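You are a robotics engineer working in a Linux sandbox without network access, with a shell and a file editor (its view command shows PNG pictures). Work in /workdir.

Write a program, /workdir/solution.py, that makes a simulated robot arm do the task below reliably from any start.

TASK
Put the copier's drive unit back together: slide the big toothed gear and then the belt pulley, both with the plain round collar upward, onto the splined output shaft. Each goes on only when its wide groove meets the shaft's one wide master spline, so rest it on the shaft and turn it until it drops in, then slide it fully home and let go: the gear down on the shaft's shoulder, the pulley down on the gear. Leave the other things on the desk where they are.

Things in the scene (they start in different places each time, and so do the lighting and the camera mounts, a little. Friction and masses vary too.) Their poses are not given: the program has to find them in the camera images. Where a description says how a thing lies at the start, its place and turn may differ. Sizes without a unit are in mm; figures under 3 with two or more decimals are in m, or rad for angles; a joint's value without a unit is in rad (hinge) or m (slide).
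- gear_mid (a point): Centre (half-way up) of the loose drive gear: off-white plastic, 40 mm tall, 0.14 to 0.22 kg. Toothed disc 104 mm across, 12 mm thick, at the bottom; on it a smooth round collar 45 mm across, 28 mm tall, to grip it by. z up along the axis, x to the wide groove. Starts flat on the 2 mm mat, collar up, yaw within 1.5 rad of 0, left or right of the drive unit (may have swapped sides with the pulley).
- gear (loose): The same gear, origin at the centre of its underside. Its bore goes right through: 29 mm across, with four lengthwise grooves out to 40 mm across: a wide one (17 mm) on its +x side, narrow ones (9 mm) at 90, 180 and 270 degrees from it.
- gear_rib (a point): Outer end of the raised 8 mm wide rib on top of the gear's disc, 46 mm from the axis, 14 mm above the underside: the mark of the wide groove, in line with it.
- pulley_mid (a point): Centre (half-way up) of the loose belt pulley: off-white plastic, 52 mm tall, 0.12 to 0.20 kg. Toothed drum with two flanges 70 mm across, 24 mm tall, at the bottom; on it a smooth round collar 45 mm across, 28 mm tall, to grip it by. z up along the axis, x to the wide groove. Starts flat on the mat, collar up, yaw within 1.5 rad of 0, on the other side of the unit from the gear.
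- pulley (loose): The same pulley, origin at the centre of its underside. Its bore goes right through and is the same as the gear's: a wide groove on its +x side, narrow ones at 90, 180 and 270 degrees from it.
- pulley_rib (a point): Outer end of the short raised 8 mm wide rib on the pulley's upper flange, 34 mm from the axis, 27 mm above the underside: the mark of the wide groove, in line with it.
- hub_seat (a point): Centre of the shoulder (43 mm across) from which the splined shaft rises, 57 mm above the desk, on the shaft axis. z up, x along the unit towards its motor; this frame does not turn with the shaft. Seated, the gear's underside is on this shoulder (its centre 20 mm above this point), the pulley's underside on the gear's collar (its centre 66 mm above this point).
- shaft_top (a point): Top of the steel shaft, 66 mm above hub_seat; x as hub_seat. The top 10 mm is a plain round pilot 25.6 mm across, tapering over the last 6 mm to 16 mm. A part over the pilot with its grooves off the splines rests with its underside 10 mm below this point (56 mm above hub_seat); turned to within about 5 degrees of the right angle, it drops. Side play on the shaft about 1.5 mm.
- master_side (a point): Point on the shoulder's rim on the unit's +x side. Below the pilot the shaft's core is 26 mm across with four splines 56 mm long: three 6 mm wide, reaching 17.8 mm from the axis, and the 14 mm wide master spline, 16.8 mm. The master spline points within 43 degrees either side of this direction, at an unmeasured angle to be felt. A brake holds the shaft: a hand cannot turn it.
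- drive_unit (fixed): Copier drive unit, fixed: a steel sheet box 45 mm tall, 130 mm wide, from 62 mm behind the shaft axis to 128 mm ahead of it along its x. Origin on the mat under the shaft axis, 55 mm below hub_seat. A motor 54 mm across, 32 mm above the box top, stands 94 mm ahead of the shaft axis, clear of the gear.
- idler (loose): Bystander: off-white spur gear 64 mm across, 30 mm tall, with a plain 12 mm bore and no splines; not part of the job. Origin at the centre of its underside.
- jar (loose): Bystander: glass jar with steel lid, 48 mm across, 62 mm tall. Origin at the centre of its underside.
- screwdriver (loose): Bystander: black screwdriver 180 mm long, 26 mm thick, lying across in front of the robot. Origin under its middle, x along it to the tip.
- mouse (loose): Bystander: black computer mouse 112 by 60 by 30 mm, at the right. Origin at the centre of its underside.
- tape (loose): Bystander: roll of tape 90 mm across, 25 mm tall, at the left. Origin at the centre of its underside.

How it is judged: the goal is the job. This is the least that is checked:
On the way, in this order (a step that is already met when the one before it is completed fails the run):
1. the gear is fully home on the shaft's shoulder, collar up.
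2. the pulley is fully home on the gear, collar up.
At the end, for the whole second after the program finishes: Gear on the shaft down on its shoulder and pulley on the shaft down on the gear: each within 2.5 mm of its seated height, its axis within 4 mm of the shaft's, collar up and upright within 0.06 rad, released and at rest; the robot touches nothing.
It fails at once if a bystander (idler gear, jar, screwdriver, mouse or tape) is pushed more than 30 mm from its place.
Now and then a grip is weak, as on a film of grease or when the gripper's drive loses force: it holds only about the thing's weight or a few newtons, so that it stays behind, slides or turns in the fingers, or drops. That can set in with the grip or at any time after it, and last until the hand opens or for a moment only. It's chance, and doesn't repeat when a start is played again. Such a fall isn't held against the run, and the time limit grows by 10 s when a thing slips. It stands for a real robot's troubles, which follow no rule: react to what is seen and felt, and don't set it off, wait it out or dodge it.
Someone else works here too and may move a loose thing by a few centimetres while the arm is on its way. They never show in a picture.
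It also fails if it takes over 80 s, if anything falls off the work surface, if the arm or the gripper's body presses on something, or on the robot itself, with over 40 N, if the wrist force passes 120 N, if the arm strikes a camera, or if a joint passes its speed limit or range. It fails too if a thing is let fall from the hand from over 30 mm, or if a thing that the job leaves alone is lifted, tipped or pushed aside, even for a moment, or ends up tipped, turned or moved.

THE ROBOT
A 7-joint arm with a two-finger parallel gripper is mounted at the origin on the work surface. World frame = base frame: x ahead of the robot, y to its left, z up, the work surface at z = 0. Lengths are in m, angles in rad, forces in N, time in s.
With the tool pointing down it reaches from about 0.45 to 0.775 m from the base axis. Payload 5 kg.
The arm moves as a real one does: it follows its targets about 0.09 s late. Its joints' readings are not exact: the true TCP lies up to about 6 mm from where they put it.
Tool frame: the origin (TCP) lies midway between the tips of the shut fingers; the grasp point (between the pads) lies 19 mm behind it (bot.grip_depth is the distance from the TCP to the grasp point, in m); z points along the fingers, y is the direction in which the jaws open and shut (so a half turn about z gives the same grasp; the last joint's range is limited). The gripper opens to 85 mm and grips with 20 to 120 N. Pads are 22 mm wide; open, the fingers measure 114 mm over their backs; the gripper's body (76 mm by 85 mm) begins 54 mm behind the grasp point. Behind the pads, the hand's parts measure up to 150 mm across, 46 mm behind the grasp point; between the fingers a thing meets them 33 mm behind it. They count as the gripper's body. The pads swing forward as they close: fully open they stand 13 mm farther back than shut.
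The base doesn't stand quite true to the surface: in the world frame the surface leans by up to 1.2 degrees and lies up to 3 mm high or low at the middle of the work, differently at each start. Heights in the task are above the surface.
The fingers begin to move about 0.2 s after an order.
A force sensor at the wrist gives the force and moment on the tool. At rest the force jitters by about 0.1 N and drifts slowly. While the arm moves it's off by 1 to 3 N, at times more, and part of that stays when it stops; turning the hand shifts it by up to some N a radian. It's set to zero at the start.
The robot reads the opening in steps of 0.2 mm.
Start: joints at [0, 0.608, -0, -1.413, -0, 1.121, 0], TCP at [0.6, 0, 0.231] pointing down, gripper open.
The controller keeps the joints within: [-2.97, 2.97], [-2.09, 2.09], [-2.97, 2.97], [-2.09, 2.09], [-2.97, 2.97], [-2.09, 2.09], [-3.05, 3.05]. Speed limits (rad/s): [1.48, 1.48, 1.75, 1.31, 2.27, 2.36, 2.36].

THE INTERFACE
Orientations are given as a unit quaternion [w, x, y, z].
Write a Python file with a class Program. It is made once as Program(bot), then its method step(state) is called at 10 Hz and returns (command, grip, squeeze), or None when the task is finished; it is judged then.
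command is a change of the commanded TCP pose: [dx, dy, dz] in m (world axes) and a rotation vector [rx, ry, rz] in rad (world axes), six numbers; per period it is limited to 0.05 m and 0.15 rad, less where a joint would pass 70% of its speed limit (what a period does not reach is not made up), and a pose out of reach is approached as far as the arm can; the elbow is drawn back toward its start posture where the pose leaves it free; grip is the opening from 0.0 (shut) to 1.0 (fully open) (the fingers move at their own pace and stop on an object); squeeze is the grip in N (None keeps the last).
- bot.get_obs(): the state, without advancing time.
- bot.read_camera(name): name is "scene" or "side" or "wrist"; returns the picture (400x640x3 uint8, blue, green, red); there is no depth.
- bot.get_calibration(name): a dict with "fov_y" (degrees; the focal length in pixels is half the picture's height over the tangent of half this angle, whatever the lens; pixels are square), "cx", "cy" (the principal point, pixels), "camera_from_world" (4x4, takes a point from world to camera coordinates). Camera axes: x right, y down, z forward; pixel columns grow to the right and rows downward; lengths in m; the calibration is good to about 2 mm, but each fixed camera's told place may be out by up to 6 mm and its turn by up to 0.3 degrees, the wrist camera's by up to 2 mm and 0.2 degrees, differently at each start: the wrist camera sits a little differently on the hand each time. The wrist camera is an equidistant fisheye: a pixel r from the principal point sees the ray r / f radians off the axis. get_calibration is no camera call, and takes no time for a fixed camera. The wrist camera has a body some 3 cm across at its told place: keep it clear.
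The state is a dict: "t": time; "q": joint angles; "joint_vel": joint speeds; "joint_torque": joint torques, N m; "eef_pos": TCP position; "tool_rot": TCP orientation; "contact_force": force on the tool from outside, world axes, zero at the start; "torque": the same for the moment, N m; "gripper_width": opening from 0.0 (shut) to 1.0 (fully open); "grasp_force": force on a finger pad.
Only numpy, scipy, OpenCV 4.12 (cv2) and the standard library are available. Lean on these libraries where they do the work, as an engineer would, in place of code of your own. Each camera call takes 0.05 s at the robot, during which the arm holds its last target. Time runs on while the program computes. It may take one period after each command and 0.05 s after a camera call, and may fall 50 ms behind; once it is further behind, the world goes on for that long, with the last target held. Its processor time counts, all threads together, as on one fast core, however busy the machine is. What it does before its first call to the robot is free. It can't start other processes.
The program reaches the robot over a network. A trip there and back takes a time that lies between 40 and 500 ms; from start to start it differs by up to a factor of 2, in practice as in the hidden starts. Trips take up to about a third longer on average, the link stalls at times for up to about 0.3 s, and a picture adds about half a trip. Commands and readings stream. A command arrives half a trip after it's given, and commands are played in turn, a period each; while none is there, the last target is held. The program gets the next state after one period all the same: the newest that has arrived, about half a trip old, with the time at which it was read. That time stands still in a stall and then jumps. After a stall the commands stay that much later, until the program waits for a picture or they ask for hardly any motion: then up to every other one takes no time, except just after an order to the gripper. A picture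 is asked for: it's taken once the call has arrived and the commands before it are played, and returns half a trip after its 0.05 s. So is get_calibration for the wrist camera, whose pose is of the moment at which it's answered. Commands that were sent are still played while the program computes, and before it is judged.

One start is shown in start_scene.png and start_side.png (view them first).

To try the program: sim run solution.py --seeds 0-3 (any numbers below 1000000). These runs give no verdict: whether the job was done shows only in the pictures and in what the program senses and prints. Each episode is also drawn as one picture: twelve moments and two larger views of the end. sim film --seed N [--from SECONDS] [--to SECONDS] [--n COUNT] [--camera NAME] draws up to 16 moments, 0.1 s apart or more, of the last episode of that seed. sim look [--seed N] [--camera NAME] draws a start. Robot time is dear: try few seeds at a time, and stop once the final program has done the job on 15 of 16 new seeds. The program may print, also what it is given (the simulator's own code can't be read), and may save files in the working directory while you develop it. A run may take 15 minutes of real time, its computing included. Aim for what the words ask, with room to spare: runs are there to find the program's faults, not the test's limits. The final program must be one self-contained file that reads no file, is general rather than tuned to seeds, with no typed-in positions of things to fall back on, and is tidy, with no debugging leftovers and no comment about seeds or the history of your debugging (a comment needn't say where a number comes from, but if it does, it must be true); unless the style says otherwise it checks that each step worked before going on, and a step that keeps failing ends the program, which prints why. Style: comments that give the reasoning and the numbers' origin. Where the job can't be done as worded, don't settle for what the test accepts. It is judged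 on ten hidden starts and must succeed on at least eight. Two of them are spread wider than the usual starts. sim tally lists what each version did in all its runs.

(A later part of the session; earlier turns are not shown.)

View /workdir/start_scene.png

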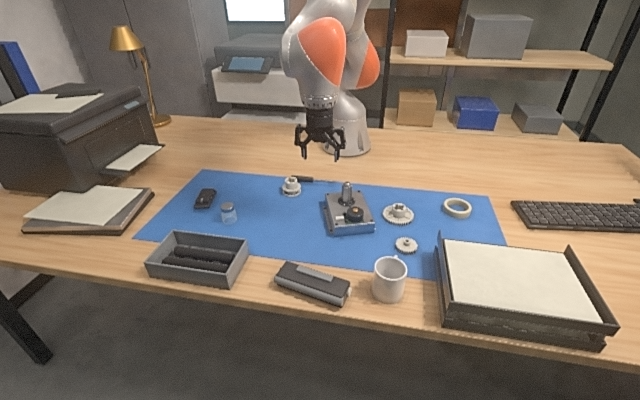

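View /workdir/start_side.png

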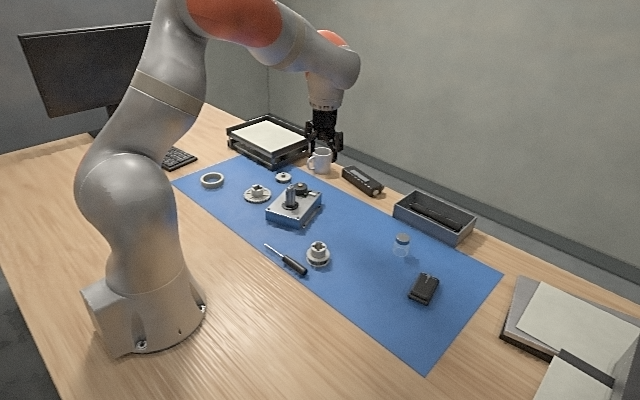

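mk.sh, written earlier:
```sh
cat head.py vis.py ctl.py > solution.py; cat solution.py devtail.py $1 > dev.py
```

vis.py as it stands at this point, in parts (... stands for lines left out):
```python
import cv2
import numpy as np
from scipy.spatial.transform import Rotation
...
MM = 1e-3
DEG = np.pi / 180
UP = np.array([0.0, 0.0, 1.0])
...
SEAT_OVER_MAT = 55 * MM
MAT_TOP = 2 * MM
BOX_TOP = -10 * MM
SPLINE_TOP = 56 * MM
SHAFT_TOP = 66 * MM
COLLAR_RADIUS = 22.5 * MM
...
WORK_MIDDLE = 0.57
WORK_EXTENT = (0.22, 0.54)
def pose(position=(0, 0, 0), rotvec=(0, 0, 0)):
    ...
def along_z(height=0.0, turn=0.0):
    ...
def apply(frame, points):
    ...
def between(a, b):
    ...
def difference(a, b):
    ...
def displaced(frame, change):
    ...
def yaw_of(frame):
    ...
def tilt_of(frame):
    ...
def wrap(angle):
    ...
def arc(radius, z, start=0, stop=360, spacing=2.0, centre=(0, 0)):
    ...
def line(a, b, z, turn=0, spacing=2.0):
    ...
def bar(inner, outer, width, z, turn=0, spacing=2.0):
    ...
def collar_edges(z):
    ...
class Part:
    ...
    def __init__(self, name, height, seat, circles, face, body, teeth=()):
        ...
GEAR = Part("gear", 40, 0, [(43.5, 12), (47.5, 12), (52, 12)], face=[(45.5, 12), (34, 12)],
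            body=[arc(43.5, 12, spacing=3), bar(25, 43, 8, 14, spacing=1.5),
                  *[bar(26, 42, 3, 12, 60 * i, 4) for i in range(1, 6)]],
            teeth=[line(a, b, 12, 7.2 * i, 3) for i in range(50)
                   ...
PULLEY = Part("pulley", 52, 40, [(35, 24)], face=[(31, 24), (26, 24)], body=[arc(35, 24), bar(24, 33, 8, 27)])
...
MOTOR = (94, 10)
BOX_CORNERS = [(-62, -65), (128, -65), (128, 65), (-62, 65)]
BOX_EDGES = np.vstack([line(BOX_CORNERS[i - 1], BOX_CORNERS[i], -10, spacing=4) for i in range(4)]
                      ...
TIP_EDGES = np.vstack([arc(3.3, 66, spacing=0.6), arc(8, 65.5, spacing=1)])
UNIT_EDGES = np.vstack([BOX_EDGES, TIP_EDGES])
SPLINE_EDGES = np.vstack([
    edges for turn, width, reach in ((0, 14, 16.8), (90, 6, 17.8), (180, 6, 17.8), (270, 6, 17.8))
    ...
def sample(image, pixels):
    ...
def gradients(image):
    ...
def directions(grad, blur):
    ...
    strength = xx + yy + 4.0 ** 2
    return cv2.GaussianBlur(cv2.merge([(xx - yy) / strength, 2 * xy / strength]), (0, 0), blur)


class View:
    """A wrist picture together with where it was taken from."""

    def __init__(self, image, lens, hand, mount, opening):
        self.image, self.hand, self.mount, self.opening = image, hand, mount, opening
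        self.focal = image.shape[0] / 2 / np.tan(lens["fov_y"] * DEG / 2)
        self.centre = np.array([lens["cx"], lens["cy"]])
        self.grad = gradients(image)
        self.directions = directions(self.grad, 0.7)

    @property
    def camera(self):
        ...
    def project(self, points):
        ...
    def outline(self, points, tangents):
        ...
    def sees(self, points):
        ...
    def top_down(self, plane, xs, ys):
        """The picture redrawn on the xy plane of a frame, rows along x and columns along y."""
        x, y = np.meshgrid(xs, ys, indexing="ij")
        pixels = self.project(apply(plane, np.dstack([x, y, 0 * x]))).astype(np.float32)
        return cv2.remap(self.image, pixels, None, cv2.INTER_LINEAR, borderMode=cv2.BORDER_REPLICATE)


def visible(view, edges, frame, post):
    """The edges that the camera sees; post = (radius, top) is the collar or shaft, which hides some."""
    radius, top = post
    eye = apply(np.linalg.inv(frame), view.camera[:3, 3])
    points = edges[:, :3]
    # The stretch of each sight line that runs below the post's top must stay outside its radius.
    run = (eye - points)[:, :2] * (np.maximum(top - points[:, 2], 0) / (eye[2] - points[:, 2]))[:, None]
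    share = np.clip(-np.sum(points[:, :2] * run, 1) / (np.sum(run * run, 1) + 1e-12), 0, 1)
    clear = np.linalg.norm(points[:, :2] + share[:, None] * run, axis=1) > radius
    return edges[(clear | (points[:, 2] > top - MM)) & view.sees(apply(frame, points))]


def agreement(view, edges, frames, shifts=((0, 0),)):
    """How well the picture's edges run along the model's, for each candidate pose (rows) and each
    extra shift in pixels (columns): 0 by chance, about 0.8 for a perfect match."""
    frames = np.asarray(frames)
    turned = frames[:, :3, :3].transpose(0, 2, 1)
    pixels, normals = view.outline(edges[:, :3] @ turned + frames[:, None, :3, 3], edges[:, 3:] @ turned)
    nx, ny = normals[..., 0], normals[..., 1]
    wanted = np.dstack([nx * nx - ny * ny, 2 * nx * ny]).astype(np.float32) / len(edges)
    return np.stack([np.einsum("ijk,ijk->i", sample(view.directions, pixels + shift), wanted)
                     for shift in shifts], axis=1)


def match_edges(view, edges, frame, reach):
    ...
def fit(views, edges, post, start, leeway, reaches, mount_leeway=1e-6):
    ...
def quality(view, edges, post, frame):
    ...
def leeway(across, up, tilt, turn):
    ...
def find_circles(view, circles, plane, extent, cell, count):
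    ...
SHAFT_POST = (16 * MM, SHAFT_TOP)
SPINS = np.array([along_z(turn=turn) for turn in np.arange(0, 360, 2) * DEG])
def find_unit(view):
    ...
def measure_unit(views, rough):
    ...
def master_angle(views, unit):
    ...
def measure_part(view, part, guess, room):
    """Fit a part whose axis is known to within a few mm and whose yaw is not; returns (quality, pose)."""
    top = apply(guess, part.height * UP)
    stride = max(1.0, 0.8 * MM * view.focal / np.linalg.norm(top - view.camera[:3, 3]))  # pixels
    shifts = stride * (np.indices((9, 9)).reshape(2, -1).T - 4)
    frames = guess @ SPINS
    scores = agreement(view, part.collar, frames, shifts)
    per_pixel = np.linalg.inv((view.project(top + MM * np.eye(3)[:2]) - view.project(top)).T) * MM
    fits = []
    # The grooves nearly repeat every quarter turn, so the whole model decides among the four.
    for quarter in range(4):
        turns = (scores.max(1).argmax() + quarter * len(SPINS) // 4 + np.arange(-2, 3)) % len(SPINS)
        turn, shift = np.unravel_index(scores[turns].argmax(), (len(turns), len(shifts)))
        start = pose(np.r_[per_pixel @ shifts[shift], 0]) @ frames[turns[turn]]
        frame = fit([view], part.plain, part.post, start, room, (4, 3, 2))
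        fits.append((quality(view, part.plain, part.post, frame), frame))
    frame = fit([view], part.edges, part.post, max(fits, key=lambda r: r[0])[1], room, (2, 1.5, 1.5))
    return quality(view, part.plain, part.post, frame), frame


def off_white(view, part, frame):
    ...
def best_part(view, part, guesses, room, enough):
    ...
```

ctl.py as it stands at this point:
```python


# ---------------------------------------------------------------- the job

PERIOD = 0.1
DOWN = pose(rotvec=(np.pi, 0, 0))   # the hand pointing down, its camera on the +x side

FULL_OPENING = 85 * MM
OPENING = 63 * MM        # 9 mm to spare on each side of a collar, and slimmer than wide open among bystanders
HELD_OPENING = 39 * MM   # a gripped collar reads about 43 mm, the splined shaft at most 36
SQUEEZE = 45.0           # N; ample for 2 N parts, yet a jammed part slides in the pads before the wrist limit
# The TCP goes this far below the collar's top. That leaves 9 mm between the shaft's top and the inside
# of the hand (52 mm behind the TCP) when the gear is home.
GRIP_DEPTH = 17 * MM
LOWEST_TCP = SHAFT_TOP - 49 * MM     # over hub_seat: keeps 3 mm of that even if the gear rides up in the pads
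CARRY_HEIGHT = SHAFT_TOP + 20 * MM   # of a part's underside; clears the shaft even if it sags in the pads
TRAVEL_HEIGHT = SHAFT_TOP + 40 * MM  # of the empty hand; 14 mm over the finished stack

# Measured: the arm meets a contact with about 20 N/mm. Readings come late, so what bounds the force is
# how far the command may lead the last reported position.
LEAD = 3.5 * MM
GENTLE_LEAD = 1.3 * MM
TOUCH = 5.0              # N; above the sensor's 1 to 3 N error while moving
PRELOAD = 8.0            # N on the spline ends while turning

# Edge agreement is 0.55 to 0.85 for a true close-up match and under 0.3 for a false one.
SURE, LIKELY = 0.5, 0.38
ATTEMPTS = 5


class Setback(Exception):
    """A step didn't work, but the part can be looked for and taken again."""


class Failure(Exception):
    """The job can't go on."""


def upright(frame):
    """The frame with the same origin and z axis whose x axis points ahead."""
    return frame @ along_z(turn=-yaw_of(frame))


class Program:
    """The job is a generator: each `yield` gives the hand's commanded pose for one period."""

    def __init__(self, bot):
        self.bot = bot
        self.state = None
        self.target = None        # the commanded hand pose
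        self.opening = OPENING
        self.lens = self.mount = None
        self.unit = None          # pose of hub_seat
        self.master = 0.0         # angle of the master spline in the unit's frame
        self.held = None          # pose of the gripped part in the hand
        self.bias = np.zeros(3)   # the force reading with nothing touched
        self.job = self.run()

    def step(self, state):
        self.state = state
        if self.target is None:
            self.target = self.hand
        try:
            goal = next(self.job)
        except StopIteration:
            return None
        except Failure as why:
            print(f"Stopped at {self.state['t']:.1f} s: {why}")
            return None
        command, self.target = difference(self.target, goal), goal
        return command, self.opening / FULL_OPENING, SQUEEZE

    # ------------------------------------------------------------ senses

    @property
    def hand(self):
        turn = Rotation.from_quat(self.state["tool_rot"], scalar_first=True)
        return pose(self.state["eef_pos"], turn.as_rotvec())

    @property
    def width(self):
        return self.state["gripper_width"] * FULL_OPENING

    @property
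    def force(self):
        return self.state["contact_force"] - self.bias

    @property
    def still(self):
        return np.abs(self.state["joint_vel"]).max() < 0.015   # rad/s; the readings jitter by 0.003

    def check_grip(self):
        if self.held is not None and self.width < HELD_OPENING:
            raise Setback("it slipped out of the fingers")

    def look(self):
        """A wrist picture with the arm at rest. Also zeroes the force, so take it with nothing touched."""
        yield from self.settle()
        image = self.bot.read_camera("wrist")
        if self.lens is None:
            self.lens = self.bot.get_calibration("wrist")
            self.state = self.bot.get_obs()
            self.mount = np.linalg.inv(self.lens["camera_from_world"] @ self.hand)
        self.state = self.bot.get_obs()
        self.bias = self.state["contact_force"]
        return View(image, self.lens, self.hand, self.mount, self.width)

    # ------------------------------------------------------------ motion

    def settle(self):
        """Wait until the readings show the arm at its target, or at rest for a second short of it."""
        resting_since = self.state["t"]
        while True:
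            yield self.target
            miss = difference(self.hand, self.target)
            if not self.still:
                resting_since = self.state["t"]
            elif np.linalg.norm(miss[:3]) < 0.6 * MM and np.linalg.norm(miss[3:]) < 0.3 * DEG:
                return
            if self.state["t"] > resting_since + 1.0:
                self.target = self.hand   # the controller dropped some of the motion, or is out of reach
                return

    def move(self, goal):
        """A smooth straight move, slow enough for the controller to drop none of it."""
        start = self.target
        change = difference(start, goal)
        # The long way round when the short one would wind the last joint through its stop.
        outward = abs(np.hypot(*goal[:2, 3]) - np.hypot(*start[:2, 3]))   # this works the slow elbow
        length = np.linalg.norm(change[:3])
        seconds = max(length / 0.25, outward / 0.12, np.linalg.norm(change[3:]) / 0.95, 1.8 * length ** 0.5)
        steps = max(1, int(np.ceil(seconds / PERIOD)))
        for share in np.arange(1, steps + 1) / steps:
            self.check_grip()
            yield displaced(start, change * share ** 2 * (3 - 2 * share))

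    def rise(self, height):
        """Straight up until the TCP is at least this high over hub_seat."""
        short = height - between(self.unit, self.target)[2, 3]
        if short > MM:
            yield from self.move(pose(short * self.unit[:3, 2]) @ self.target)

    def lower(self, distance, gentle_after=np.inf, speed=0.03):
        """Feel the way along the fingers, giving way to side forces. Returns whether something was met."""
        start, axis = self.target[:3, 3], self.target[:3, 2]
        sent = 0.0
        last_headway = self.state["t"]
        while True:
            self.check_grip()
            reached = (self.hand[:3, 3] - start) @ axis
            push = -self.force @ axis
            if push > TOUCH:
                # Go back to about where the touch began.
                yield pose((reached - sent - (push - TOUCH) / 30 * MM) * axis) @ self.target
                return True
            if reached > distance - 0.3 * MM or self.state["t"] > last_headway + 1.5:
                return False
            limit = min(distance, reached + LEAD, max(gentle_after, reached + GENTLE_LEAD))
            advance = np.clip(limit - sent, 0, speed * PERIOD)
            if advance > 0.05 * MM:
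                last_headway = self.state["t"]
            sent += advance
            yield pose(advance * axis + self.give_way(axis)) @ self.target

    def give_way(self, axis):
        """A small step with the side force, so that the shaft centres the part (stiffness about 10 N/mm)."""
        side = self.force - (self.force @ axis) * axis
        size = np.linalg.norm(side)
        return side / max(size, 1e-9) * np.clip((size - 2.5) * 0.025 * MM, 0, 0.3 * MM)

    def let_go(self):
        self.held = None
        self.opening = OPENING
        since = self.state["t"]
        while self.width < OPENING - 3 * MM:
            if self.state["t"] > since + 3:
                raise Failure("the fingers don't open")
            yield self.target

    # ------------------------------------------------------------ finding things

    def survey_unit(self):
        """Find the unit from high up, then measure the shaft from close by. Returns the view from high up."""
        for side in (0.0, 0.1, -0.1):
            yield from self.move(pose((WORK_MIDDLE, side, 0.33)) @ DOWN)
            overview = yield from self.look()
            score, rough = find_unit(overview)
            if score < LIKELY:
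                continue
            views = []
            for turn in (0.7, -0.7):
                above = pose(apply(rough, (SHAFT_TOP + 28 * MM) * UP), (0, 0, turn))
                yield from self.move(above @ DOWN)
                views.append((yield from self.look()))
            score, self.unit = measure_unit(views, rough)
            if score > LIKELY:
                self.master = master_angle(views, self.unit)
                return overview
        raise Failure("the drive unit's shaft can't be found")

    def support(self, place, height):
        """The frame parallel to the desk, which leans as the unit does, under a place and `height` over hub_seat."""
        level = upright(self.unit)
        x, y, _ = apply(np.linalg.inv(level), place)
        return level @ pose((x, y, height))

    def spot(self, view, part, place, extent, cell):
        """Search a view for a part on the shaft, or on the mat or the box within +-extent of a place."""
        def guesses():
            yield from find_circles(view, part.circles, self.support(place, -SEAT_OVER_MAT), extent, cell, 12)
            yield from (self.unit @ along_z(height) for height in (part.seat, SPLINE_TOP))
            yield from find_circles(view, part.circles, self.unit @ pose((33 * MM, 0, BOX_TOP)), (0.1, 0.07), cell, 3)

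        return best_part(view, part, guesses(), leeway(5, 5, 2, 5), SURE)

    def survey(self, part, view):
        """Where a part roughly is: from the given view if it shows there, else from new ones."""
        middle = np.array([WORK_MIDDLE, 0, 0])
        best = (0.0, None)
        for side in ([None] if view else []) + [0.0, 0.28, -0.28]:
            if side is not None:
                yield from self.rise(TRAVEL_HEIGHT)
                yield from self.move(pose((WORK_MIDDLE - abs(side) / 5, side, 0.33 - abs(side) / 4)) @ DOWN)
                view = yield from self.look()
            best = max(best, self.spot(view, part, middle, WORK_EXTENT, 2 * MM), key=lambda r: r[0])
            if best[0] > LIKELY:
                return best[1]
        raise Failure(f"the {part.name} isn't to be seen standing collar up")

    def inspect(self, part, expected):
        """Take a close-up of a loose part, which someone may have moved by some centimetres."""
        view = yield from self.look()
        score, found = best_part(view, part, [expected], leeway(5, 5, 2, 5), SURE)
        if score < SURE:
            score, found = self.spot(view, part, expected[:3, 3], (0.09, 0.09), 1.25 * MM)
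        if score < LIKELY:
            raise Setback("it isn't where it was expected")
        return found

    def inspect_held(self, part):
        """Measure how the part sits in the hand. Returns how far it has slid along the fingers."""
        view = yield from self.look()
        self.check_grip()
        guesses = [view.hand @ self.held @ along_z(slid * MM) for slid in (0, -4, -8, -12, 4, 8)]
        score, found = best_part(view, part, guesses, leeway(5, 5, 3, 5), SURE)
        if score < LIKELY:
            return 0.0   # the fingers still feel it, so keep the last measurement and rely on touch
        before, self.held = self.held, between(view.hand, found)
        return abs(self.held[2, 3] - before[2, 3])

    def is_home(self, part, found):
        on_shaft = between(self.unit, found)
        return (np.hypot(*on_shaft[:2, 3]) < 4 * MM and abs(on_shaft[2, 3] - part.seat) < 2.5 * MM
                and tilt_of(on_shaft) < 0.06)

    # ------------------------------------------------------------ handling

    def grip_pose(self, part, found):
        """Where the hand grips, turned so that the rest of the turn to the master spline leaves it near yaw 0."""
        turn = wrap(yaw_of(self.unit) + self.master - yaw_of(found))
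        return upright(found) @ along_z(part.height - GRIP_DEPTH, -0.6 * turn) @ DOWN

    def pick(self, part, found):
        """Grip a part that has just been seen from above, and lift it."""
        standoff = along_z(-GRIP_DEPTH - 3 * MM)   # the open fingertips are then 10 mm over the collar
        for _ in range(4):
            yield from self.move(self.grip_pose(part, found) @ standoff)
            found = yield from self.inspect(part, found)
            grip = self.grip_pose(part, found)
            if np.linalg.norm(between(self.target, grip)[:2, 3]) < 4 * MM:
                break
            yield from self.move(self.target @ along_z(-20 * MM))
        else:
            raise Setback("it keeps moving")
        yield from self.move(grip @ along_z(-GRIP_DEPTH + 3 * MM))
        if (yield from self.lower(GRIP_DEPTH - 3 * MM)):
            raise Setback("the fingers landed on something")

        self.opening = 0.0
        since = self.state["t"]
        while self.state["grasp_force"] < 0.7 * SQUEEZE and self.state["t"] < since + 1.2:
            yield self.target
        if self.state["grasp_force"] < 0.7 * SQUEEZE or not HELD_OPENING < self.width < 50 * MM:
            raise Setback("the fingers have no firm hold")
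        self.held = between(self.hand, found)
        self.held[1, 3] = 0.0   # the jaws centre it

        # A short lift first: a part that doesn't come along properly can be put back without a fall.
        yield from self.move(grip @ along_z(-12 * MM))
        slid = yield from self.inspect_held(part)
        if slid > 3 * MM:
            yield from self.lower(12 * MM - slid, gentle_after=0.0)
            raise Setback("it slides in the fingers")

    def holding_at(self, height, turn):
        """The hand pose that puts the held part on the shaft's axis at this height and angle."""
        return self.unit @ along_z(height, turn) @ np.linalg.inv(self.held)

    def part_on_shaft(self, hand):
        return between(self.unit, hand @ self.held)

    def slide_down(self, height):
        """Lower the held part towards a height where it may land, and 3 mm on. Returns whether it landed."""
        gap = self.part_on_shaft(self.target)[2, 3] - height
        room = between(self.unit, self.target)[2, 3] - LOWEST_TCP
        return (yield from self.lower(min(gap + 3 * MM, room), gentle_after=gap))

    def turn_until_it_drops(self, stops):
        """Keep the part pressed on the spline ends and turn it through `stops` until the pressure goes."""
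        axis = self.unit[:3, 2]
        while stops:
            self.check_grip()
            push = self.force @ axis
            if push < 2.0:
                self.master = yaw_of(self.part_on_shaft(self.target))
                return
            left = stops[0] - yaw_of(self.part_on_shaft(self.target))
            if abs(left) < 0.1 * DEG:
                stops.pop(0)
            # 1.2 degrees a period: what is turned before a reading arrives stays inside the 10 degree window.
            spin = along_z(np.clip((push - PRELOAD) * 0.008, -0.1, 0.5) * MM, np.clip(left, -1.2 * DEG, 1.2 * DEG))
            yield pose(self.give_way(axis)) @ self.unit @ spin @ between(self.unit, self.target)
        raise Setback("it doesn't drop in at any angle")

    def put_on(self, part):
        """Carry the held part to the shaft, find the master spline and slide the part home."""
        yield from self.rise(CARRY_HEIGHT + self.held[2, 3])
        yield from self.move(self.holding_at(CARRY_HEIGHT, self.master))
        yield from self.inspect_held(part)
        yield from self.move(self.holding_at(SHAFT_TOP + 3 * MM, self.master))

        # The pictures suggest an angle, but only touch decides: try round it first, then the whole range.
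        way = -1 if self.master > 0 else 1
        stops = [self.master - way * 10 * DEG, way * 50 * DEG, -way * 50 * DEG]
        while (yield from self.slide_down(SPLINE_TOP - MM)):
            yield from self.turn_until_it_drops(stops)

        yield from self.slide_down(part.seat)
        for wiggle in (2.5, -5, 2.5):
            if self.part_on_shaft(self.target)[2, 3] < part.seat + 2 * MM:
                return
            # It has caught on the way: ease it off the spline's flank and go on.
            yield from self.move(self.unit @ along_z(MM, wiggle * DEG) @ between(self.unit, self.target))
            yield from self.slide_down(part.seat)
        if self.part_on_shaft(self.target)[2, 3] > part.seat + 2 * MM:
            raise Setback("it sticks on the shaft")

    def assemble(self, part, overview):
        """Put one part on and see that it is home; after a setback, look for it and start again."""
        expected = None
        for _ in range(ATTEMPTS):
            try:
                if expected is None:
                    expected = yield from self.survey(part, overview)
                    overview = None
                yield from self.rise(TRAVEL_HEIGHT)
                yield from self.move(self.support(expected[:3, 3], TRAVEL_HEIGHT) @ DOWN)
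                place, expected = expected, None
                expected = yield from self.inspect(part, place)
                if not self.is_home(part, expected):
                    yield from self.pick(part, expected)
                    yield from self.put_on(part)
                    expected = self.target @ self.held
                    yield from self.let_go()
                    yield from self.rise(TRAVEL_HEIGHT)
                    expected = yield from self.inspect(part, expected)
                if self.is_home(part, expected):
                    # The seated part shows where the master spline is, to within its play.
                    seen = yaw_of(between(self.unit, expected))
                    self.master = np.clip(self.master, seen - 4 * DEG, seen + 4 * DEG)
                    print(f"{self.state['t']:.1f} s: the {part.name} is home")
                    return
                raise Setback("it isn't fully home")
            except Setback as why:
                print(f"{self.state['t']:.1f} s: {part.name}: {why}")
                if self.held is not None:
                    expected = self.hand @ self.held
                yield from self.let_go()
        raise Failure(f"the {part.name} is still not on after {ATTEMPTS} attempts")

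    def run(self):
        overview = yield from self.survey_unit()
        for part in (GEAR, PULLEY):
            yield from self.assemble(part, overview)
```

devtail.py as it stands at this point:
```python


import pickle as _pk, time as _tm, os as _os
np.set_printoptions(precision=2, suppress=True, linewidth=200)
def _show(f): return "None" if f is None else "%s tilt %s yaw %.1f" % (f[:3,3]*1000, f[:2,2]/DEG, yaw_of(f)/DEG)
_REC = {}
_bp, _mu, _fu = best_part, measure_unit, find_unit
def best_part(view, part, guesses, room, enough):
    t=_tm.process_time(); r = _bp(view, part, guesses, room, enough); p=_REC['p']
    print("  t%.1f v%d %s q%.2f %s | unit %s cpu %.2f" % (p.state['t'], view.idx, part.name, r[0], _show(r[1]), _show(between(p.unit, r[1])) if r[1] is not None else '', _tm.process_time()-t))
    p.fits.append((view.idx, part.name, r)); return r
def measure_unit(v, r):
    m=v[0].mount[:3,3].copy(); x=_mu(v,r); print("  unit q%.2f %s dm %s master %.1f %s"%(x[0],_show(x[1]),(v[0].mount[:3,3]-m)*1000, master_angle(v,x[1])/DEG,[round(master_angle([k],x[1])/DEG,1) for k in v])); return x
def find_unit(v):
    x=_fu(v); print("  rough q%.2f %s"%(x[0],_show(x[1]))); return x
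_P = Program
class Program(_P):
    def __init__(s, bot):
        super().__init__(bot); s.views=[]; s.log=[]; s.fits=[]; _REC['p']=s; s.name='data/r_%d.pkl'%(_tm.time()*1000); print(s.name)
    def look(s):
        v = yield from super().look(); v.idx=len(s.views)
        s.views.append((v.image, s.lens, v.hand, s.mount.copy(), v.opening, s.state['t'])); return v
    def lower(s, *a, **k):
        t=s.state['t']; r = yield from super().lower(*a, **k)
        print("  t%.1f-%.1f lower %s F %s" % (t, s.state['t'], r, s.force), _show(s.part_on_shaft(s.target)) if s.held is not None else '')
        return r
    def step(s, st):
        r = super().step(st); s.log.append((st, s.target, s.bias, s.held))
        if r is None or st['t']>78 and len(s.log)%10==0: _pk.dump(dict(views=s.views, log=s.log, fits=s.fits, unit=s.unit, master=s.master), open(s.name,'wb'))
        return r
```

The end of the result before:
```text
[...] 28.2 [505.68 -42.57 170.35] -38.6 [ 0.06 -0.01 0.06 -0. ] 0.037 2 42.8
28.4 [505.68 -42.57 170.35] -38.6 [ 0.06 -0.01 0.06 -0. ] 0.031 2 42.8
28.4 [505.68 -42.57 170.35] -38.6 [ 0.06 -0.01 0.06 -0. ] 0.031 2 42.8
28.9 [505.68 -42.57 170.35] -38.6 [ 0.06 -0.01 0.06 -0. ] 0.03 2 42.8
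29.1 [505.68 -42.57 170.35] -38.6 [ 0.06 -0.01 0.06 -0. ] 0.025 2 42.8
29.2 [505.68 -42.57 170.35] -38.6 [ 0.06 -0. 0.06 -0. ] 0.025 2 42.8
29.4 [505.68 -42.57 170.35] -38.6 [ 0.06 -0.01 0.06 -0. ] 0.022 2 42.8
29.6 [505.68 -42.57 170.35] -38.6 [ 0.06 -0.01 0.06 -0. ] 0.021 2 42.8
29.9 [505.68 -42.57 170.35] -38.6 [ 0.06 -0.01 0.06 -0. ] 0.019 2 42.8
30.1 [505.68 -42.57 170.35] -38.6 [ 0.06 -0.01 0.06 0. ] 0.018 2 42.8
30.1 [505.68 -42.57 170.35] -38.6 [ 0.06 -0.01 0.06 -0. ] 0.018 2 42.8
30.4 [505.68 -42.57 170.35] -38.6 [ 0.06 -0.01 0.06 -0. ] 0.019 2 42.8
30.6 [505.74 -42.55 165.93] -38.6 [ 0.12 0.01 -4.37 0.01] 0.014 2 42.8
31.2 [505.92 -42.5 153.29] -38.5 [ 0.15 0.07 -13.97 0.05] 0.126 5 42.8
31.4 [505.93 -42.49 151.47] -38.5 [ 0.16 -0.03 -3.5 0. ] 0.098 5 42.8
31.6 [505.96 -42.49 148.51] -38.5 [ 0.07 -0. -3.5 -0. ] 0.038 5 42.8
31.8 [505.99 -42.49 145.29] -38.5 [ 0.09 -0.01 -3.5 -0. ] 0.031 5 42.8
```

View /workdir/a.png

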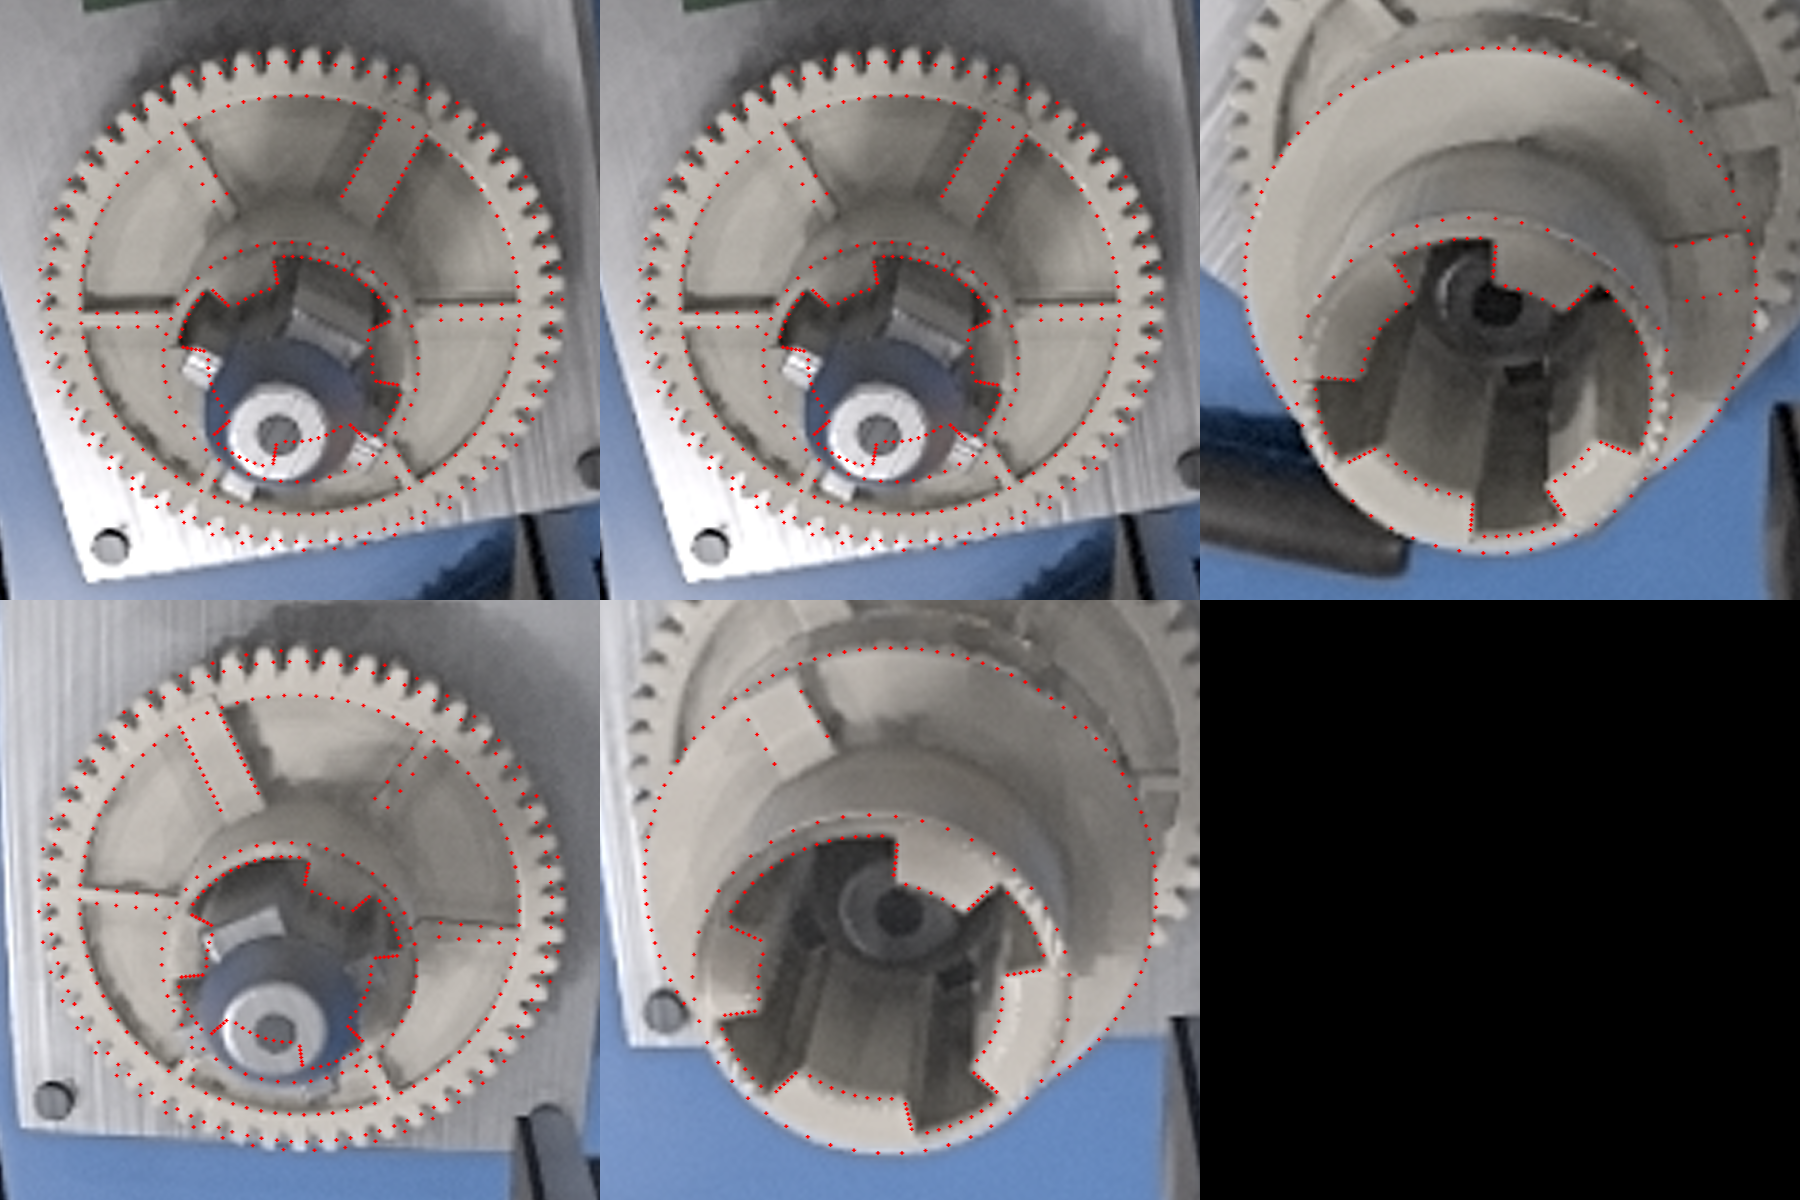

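```bash
cd /workdir; python3 - <<'E'
s=open('vis.py').read()
a=s.index('def visible');b=s.index('def agreement')
s=s[:a]+'''def behind_post(view, frame, points, radius, top):
    """Which world points are hidden by an upright post on a frame's z axis."""
    inverse = np.linalg.inv(frame)
    eye, points = apply(inverse, view.camera[:3, 3]), apply(inverse, points)
    # Does the stretch of the sight line that runs below the post's top come within its radius?
    run = (eye - points)[:, :2] * ((top - points[:, 2]) / (eye[2] - points[:, 2]))[:, None]
    share = np.clip(-np.sum(points[:, :2] * run, 1) / (np.sum(run * run, 1) + 1e-12), 0, 1)
    return (np.linalg.norm(points[:, :2] + share[:, None] * run, axis=1) < radius) & (points[:, 2] < top - MM)


def visible(view, edges, frame, post):
    """The edges that the camera sees; post = (radius, top) is the model's own collar or shaft."""
    points = apply(frame, edges[:, :3])
    hidden = behind_post(view, frame, points, *post)
    if view.unit is not None:
        hidden |= behind_post(view, view.unit, points, 13.5 * MM, SHAFT_TOP)
    return edges[view.sees(points) & ~hidden]


'''+s[b:]
s=s.replace("mount, opening):\n        self.image, self.hand, self.mount, self.opening = image, hand, mount, opening\n","mount, opening, unit=None):\n        self.image, self.hand, self.mount, self.opening = image, hand, mount, opening\n        self.unit = unit   # once known: its shaft hides part of whatever sits on it\n")
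s=s.replace("    scores = agreement(view, part.collar, frames, shifts)","    scores = agreement(view, part.collar, frames, shifts)")
open('vis.py','w').write(s)

s=open('ctl.py').read()
a=s.index('    @property\n    def still');b=s.index('    def check_grip')
s=s[:a]+s[b:]
s=s.replace('''"""A wrist picture with the arm at rest. Also zeroes the force, so take it with nothing touched."""''','''"""A wrist picture with the arm at rest."""''')
s=s.replace('''        self.bias = self.state["contact_force"]
        return View(image, self.lens, self.hand, self.mount, self.width)
''','''        return View(image, self.lens, self.hand, self.mount, self.width, self.unit)

    def zero_force(self):
        """The sensor's offset shifts with every move and turn, so it is taken just before each touch."""
        self.bias = self.state["contact_force"]
''')
a=s.index('    def settle');b=s.index('    def rise')
s=s[:a]+'''    def settle(self):
        """Wait until the readings show the hand at its target, or at rest for a second short of it."""
        rest, since = self.hand, self.state["t"]
        while True:
            yield self.target
            if close(self.hand, self.target):
                return
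            if not close(self.hand, rest):
                rest, since = self.hand, self.state["t"]
            elif self.state["t"] > since + 1.0:
                self.target = self.hand   # the controller dropped some of the motion, or is out of reach
                return

    def move(self, goal):
        """A smooth straight move, slow enough for the controller to drop none of it."""
        start = self.target
        # The yaw is not wrapped: the short way round could lead through the last joint's stop.
        spin = yaw_of(goal) - yaw_of(start)
        change = difference(displaced(start, np.r_[0, 0, 0, 0, 0, spin]), goal)
        length = np.linalg.norm(change[:3])
        outward = abs(np.hypot(*goal[:2, 3]) - np.hypot(*start[:2, 3]))   # this works the slow elbow
        # The last joint also makes up for the base's swing.
        swing = np.arctan2(goal[1, 3], goal[0, 3]) - np.arctan2(start[1, 3], start[0, 3])
        seconds = max(length / 0.25, outward / 0.12, abs(spin - swing), abs(spin) / 0.95,
                      np.linalg.norm(change[3:]) / 0.6, 2.0 * length ** 0.5)
        steps = max(1, int(np.ceil(seconds / PERIOD)))
        for share in np.arange(1, steps + 1) / steps:
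            self.check_grip()
            share = share ** 2 * (3 - 2 * share)
            yield displaced(displaced(start, np.r_[0, 0, 0, 0, 0, spin * share]), change * share)

'''+s[b:]
s=s.replace('''class Program:''','''def close(a, b):
    miss = difference(a, b)
    return np.linalg.norm(miss[:3]) < 0.4 * MM and np.linalg.norm(miss[3:]) < 0.2 * DEG


class Program:''')
s=s.replace('''        return (np.hypot(*on_shaft[:2, 3]) < 4 * MM and abs(on_shaft[2, 3] - part.seat) < 2.5 * MM
                and tilt_of(on_shaft) < 0.06)''','''        return (np.hypot(*on_shaft[:2, 3]) < 4 * MM and -4 * MM < on_shaft[2, 3] - part.seat < 2.5 * MM
                and tilt_of(on_shaft) < 0.06)''')
a=s.index('    def grip_pose');b=s.index("        yield from self.move(grip @ along_z(-GRIP_DEPTH + 3")
s=s[:a]+'''    def pick(self, part, found):
        """Grip a part that has just been seen from above, and lift it a little."""
        for _ in range(4):
            # Most of the turn to the master spline is made up for beforehand, so that the hand
            # ends near yaw 0 with room to search both ways.
            turn = wrap(yaw_of(self.unit) + self.master - yaw_of(found))
            on_collar = along_z(part.height - GRIP_DEPTH, -0.6 * turn) @ DOWN
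            # Look again with the open fingertips 10 mm over the collar, in case it has been moved.
            yield from self.move(upright(found) @ on_collar @ along_z(-GRIP_DEPTH - 3 * MM))
            found = yield from self.inspect(part, found)
            grip = upright(found) @ on_collar
            if np.linalg.norm(between(self.target, grip)[:2, 3]) < 4 * MM:
                break
            yield from self.move(self.target @ along_z(-20 * MM))
        else:
            raise Setback("it keeps moving")
        self.zero_force()
'''+s[b:]
s=s.replace('''        if slid > 3 * MM:
            yield from self.lower(''','''        if slid > 3 * MM:
            self.zero_force()
            yield from self.lower(''')
s=s.replace('''                self.master = yaw_of(self.part_on_shaft(self.target))
                return
''','''                return
''')
a=s.index('    def put_on');b=s.index('    def assemble')
s=s[:a]+'''    def find_splines(self, part):
        """Lower the part over the pilot; if it rests on the spline ends, turn it until it drops in."""
        if (yield from self.slide_down(SPLINE_TOP - MM)):
            # It may have turned or ridden up in the pads, and would then not follow the hand.
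            if (yield from self.inspect_held(part)) > 3 * MM:
                raise Setback("it slides in the fingers")
            # The pictures only suggest the angle: try round it first, then the task's whole range.
            way = 1 if self.master > 0 else -1
            stops = [self.master + way * 10 * DEG, -way * 50 * DEG, way * 50 * DEG]
            yield from self.turn_until_it_drops(stops)
            while (yield from self.slide_down(SPLINE_TOP - MM)):
                yield from self.turn_until_it_drops(stops)

    def put_on(self, part):
        """Carry the held part to the shaft and slide it on, until it is safe to let go."""
        for _ in range(3):
            yield from self.rise(CARRY_HEIGHT + self.held[2, 3])
            yield from self.move(self.holding_at(CARRY_HEIGHT, self.master))
            yield from self.inspect_held(part)
            self.zero_force()
            yield from self.move(self.holding_at(SHAFT_TOP + 3 * MM, self.master))
            yield from self.find_splines(part)
            yield from self.slide_down(part.seat)
            if self.part_on_shaft(self.target)[2, 3] < part.seat + 2.5 * MM:
                return
            # Stopped short: see whether the part has slid in the pads, and where it really is.
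            slid = yield from self.inspect_held(part)
            height = self.part_on_shaft(self.target)[2, 3]
            if height < part.seat + 2.5 * MM:
                return
            if slid > 3 * MM and height > SPLINE_TOP - 3 * MM:
                raise Setback("it rode up in the fingers and rests on the spline ends")
            # Let go here, it could fall down the shaft. Draw it off along the axis and start over.
            print(f"{self.state['t']:.1f} s: {part.name}: it catches on the shaft")
            yield from self.move(pose((SPLINE_TOP - height) * self.unit[:3, 2]) @ self.target)
        raise Failure(f"the {part.name} keeps catching on the shaft")

'''+s[b:]
s=s.replace('''                    self.master = np.clip(self.master, seen - 4 * DEG, seen + 4 * DEG)
''','''                    if abs(seen - self.master) > 5 * DEG:
                        self.master = seen
''')
open('ctl.py','w').write(s)
s=open('devtail.py').read()
s=s.replace("v.opening, s.state","v.opening, v.unit, s.state").replace("[round(master_angle([k],x[1])/DEG,1) for k in v]","np.array([master_angle([k],x[1])/DEG for k in v])")
s=s.replace('''print("  t%.1f v%d %s q%.2f %s | unit %s cpu %.2f" % (p.state['t'], view.idx, part.name, r[0], _show(r[1]), _show''','''print("  t%.1f v%d %s q%.2f %s cpu %.2f" % (p.state['t'], view.idx, part.name, r[0], _show''')
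s=s.replace('''"%s tilt %s yaw %.1f" % (f[:3,3]*1000, f[:2,2]/DEG, yaw_of(f)/DEG)''','''"(%.1f %.1f %.1f) tilt %.1f yaw %.1f" % (*(f[:3,3]*1000), tilt_of(f)/DEG, yaw_of(f)/DEG)''').replace('F %s" % (t, s.state[\'t\'], r, s.force)','F %s" % (t, s.state[\'t\'], r, s.force.round(0))')
open('devtail.py','w').write(s)
E
sh mk.sh; sim run dev.py --seeds 2-5
```

```text
seed 2: ran (44.16 s, 1.4 s of it while the program computed)
  peaks (forces smoothed over 0.04 s; joint_speed as a share of its limit): {'wrist_N': 25.64, 'joint_speed': 0.56}; upsets: ['gear was moved 19 mm at 6.0 s']
  printed:
    data/r_1799215491681.pkl
      rough q0.72 (637.3 -55.0 58.8) tilt 1.0 yaw -24.0
      unit q0.82 (640.5 -54.0 59.4) tilt 0.7 yaw -24.0 dm [1.65 0.05 0.  ] master 16.5 [16.  16.5]
      t4.4 v0 gear q0.48 (-33.0 -270.0 -57.4) tilt 0.8 yaw -39.3 cpu 0.73
      t6.7 v3 gear q0.00  cpu 0.00
      t6.7 v3 gear q0.69 (-11.9 -269.2 -58.0) tilt 0.2 yaw -37.8 cpu 0.12
      t7.9 v4 gear q0.69 (-11.4 -268.3 -57.2) tilt 0.1 yaw -37.8 cpu 0.08
      t8.2-9.5 lower False F [0. 0. 0.] 
      t10.9 v5 gear q0.64 (-11.3 -267.8 -45.2) tilt 0.2 yaw -37.7 cpu 0.08
      t13.2 v6 gear q0.66 (0.1 0.0 86.4) tilt 0.8 yaw 16.7 cpu 0.07
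      t13.5-15.3 lower False F [ 0. -0.  0.] (0.1 0.2 52.0) tilt 0.0 yaw 16.5
      t15.3-19.9 lower True F [-7.  1. 26.] (0.5 0.8 -0.5) tilt 0.0 yaw 16.5
      t21.5 v7 gear q0.62 (0.0 0.6 -1.7) tilt 0.1 yaw 16.2 cpu 0.08
    21.5 s: the gear is home
      t21.5 v0 pulley q0.56 (-287.7 337.5 -52.2) tilt 0.4 yaw -35.6 cpu 0.19
      t23.8 v8 pulley q0.81 (-291.5 339.1 -54.3) tilt 0.2 yaw -36.0 cpu 0.08
      t25.0 v9 pulley q0.73 (-291.2 339.8 -53.9) tilt 0.4 yaw -36.0 cpu 0.06
      t25.2-26.7 lower False F [-0. -0. -1.] 
      t28.0 v10 pulley q0.72 (-290.6 339.9 -53.4) tilt 0.7 yaw -34.8 cpu 0.23
      t28.0-28.5 lower False F [-0. -0.  2.] (-290.6 339.8 -54.2) tilt 0.7 yaw -34.8
    28.5 s: pulley: it slides in the fingers
      t30.9 v11 pulley q0.82 (-290.6 339.4 -54.1) tilt 0.1 yaw -35.1 cpu 0.08
      t32.0 v12 pulley q0.76 (-290.4 340.1 -53.7) tilt 0.3 yaw -35.0 cpu 0.08
      t32.3-33.7 lower False F [ 0. -0.  0.] 
      t34.9 v13 pulley q0.69 (-290.2 340.3 -41.7) tilt 0.4 yaw -35.1 cpu 0.08
      t38.1 v14 pulley q0.70 (0.0 0.1 86.2) tilt 0.3 yaw 16.6 cpu 0.08
      t38.5-40.3 lower False F [-0. -1.  1.] (0.0 0.1 52.0) tilt 0.0 yaw 16.5
      t40.3-41.4 lower True F [-3.  1. 18.] (0.0 0.2 40.9) tilt 0.0 yaw 16.5
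      t42.8 v15 pulley q0.71 (-0.2 0.2 40.2) tilt 0.4 yaw 16.4 cpu 0.07
    42.8 s: the pulley is home
seed 3: ran (35.28 s, 0.82 s of it while the program computed)
  peaks (forces smoothed over 0.04 s; joint_speed as a share of its limit): {'wrist_N': 44.93, 'joint_speed': 0.55}; upsets: ['gear was moved 25 mm at 6.1 s']
  printed:
    data/r_1799215491649.pkl
      rough q0.82 (494.1 57.1 55.7) tilt 0.9 yaw 4.2
      unit q0.60 (495.3 55.9 57.1) tilt 1.2 yaw 4.2 dm [0.72 0.59 0.  ] master 8.0 [8. 8.]
      t4.5 v0 gear q0.41 (-36.8 -468.6 -55.0) tilt 1.2 yaw -63.9 cpu 0.35
      t7.3 v3 gear q0.00  cpu 0.00
      t7.3 v3 gear q0.66 (-44.8 -446.2 -54.9) tilt 0.2 yaw -62.9 cpu 0.11
      t8.5 v4 gear q0.64 (-44.4 -446.9 -54.8) tilt 0.1 yaw -62.9 cpu 0.08
      t8.7-10.0 lower False F [-0. -0.  0.] 
      t11.2 v5 gear q0.60 (-44.2 -446.6 -42.6) tilt 0.4 yaw -62.8 cpu 0.08
      t14.2 v6 gear q0.63 (0.2 -0.2 85.6) tilt 0.4 yaw 8.1 cpu 0.09
      t14.6-16.4 lower False F [ 0. -0.  1.] (0.1 0.1 52.0) tilt 0.0 yaw 8.0
      t16.4-20.4 lower True F [-7.  1. 32.] (0.6 0.5 -0.4) tilt 0.0 yaw 8.0
      t21.9 v7 gear q0.61 (0.3 0.9 -1.1) tilt 0.1 yaw 7.7 cpu 0.08
    21.9 s: the gear is home
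      t21.9 v0 pulley q0.63 (-24.6 202.8 -50.9) tilt 0.3 yaw -0.5 cpu 0.17
      t23.4 v8 pulley q0.78 (-26.9 204.0 -53.6) tilt 0.3 yaw -0.5 cpu 0.07
      t24.5 v9 pulley q0.75 (-26.0 204.1 -53.7) tilt 0.3 yaw -0.7 cpu 0.06
      t24.7-25.9 lower False F [ 0. -0. -0.] 
      t27.0 v10 pulley q0.69 (-25.9 203.8 -41.9) tilt 0.3 yaw -0.8 cpu 0.07
      t29.2 v11 pulley q0.65 (-0.3 0.1 86.2) tilt 0.6 yaw 8.1 cpu 0.06
      t29.5-31.4 lower False F [ 0.  0. -0.] (0.2 0.0 52.0) tilt 0.0 yaw 8.0
      t31.4-32.5 lower True F [-7. -2. 47.] (0.3 0.0 42.2) tilt 0.0 yaw 8.0
      t33.9 v12 pulley q0.68 (0.3 0.2 41.0) tilt 0.2 yaw 7.9 cpu 0.07
    33.9 s: the pulley is home
seed 4: ran (35.25 s, 0.78 s of it while the program computed)
  peaks (forces smoothed over 0.04 s; joint_speed as a share of its limit): {'wrist_N': 28.94, 'joint_speed': 0.58}
  printed:
    data/r_1799215491605.pkl
      rough q0.81 (559.6 -29.2 59.9) tilt 0.5 yaw -24.4
      unit q0.80 (561.5 -29.5 60.9) tilt 0.6 yaw -24.4 dm [0.44 0.73 0.  ] master 24.5 [24.5 24.5]
      t4.5 v0 gear q0.53 (12.8 -215.9 -59.0) tilt 0.5 yaw -43.7 cpu 0.19
      t6.4 v3 gear q0.70 (14.8 -212.0 -55.9) tilt 0.3 yaw -43.7 cpu 0.08
      t7.6 v4 gear q0.69 (15.6 -211.7 -55.2) tilt 0.0 yaw -43.8 cpu 0.08
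      t7.9-9.2 lower False F [0. 0. 1.] 
      t10.3 v5 gear q0.61 (15.6 -211.8 -42.6) tilt 0.6 yaw -43.7 cpu 0.11
      t12.9 v6 gear q0.66 (-0.4 -0.0 86.0) tilt 0.6 yaw 24.5 cpu 0.07
      t13.2-15.1 lower False F [ 0. -0. -0.] (0.2 0.3 52.0) tilt 0.0 yaw 24.5
      t15.1-19.8 lower True F [-1.  2. 11.] (0.9 1.1 0.4) tilt 0.0 yaw 24.5
      t21.4 v7 gear q0.56 (0.0 0.5 -1.4) tilt 0.6 yaw 24.3 cpu 0.08
    21.4 s: the gear is home
      t21.4 v0 pulley q0.65 (-101.7 296.4 -52.8) tilt 0.3 yaw 27.8 cpu 0.17
      t23.2 v8 pulley q0.75 (-102.5 298.5 -53.6) tilt 0.2 yaw 27.3 cpu 0.08
      t24.3 v9 pulley q0.77 (-101.9 299.0 -53.8) tilt 0.4 yaw 27.5 cpu 0.07
      t24.5-25.8 lower False F [0. 0. 0.] 
      t27.0 v10 pulley q0.73 (-101.6 298.6 -42.2) tilt 0.5 yaw 27.4 cpu 0.06
      t29.4 v11 pulley q0.72 (-0.2 0.0 85.9) tilt 0.0 yaw 24.6 cpu 0.08
      t29.8-31.6 lower False F [-0. -1.  1.] (0.0 0.0 52.0) tilt 0.0 yaw 24.5
      t31.6-32.6 lower True F [-4.  1. 32.] (0.0 0.1 41.7) tilt 0.0 yaw 24.5
      t33.8 v12 pulley q0.71 (0.1 0.2 41.1) tilt 0.1 yaw 24.5 cpu 0.08
    33.8 s: the pulley is home
seed 5: ran (37.09 s, 0.91 s of it while the program computed)
  peaks (forces smoothed over 0.04 s; joint_speed as a share of its limit): {'wrist_N': 27.96, 'joint_speed': 0.57}
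  printed:
    data/r_1799215491676.pkl
      rough q0.72 (617.1 -28.8 56.8) tilt 1.1 yaw -12.9
      unit q0.74 (617.1 -27.7 57.8) tilt 0.9 yaw -12.9 dm [-1.04 -0.02  0.  ] master 41.5 [41.5 41. ]
      t4.7 v0 gear q0.53 (-135.2 258.1 -57.9) tilt 0.6 yaw -57.3 cpu 0.19
      t6.7 v3 gear q0.69 (-135.0 255.8 -55.9) tilt 0.6 yaw -58.3 cpu 0.07
      t8.3 v4 gear q0.72 (-134.3 256.6 -55.0) tilt 0.4 yaw -58.3 cpu 0.09
      t8.6-9.9 lower False F [-0.  0. -0.] 
      t11.0 v5 gear q0.77 (-134.0 256.7 -42.9) tilt 1.0 yaw -58.3 cpu 0.07
      t14.5 v6 gear q0.65 (0.1 -0.0 86.3) tilt 0.6 yaw 41.8 cpu 0.08
      t14.9-17.0 lower False F [0. 0. 0.] (0.1 0.3 52.0) tilt 0.0 yaw 41.5
      t17.0-21.6 lower True F [-4.  2. 19.] (0.4 1.1 0.8) tilt 0.0 yaw 41.5
      t23.2 v7 gear q0.60 (-0.3 1.0 -1.0) tilt 0.2 yaw 41.1 cpu 0.05
    23.2 s: the gear is home
      t23.2 v0 pulley q0.69 (-101.8 -195.9 -52.7) tilt 0.5 yaw -27.9 cpu 0.13
      t24.6 v8 pulley q0.81 (-100.0 -196.8 -54.0) tilt 0.2 yaw -27.9 cpu 0.07
      t25.9 v9 pulley q0.84 (-99.5 -197.1 -54.1) tilt 0.3 yaw -27.7 cpu 0.07
      t26.1-27.4 lower False F [ 0. -0. -0.] 
      t28.6 v10 pulley q0.77 (-99.3 -197.0 -42.4) tilt 0.5 yaw -27.7 cpu 0.05
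      t31.0 v11 pulley q0.69 (-0.3 0.2 85.9) tilt 0.6 yaw 41.4 cpu 0.07
      t31.4-33.2 lower False F [ 0.  0. -0.] (0.2 0.0 52.0) tilt 0.0 yaw 41.5
      t33.2-34.3 lower True F [-4.  3. 29.] (0.3 0.1 41.8) tilt 0.0 yaw 41.5
      t35.7 v12 pulley q0.72 (0.3 0.2 41.2) tilt 0.3 yaw 41.5 cpu 0.08
    35.7 s: the pulley is home
seed 2 drawn, picture: /workdir/pics/film_8_2.png
seed 3 drawn, picture: /workdir/pics/film_8_3.png
seed 4 drawn, picture: /workdir/pics/film_8_4.png
seed 5 drawn, picture: /workdir/pics/film_8_5.png
4 run
```

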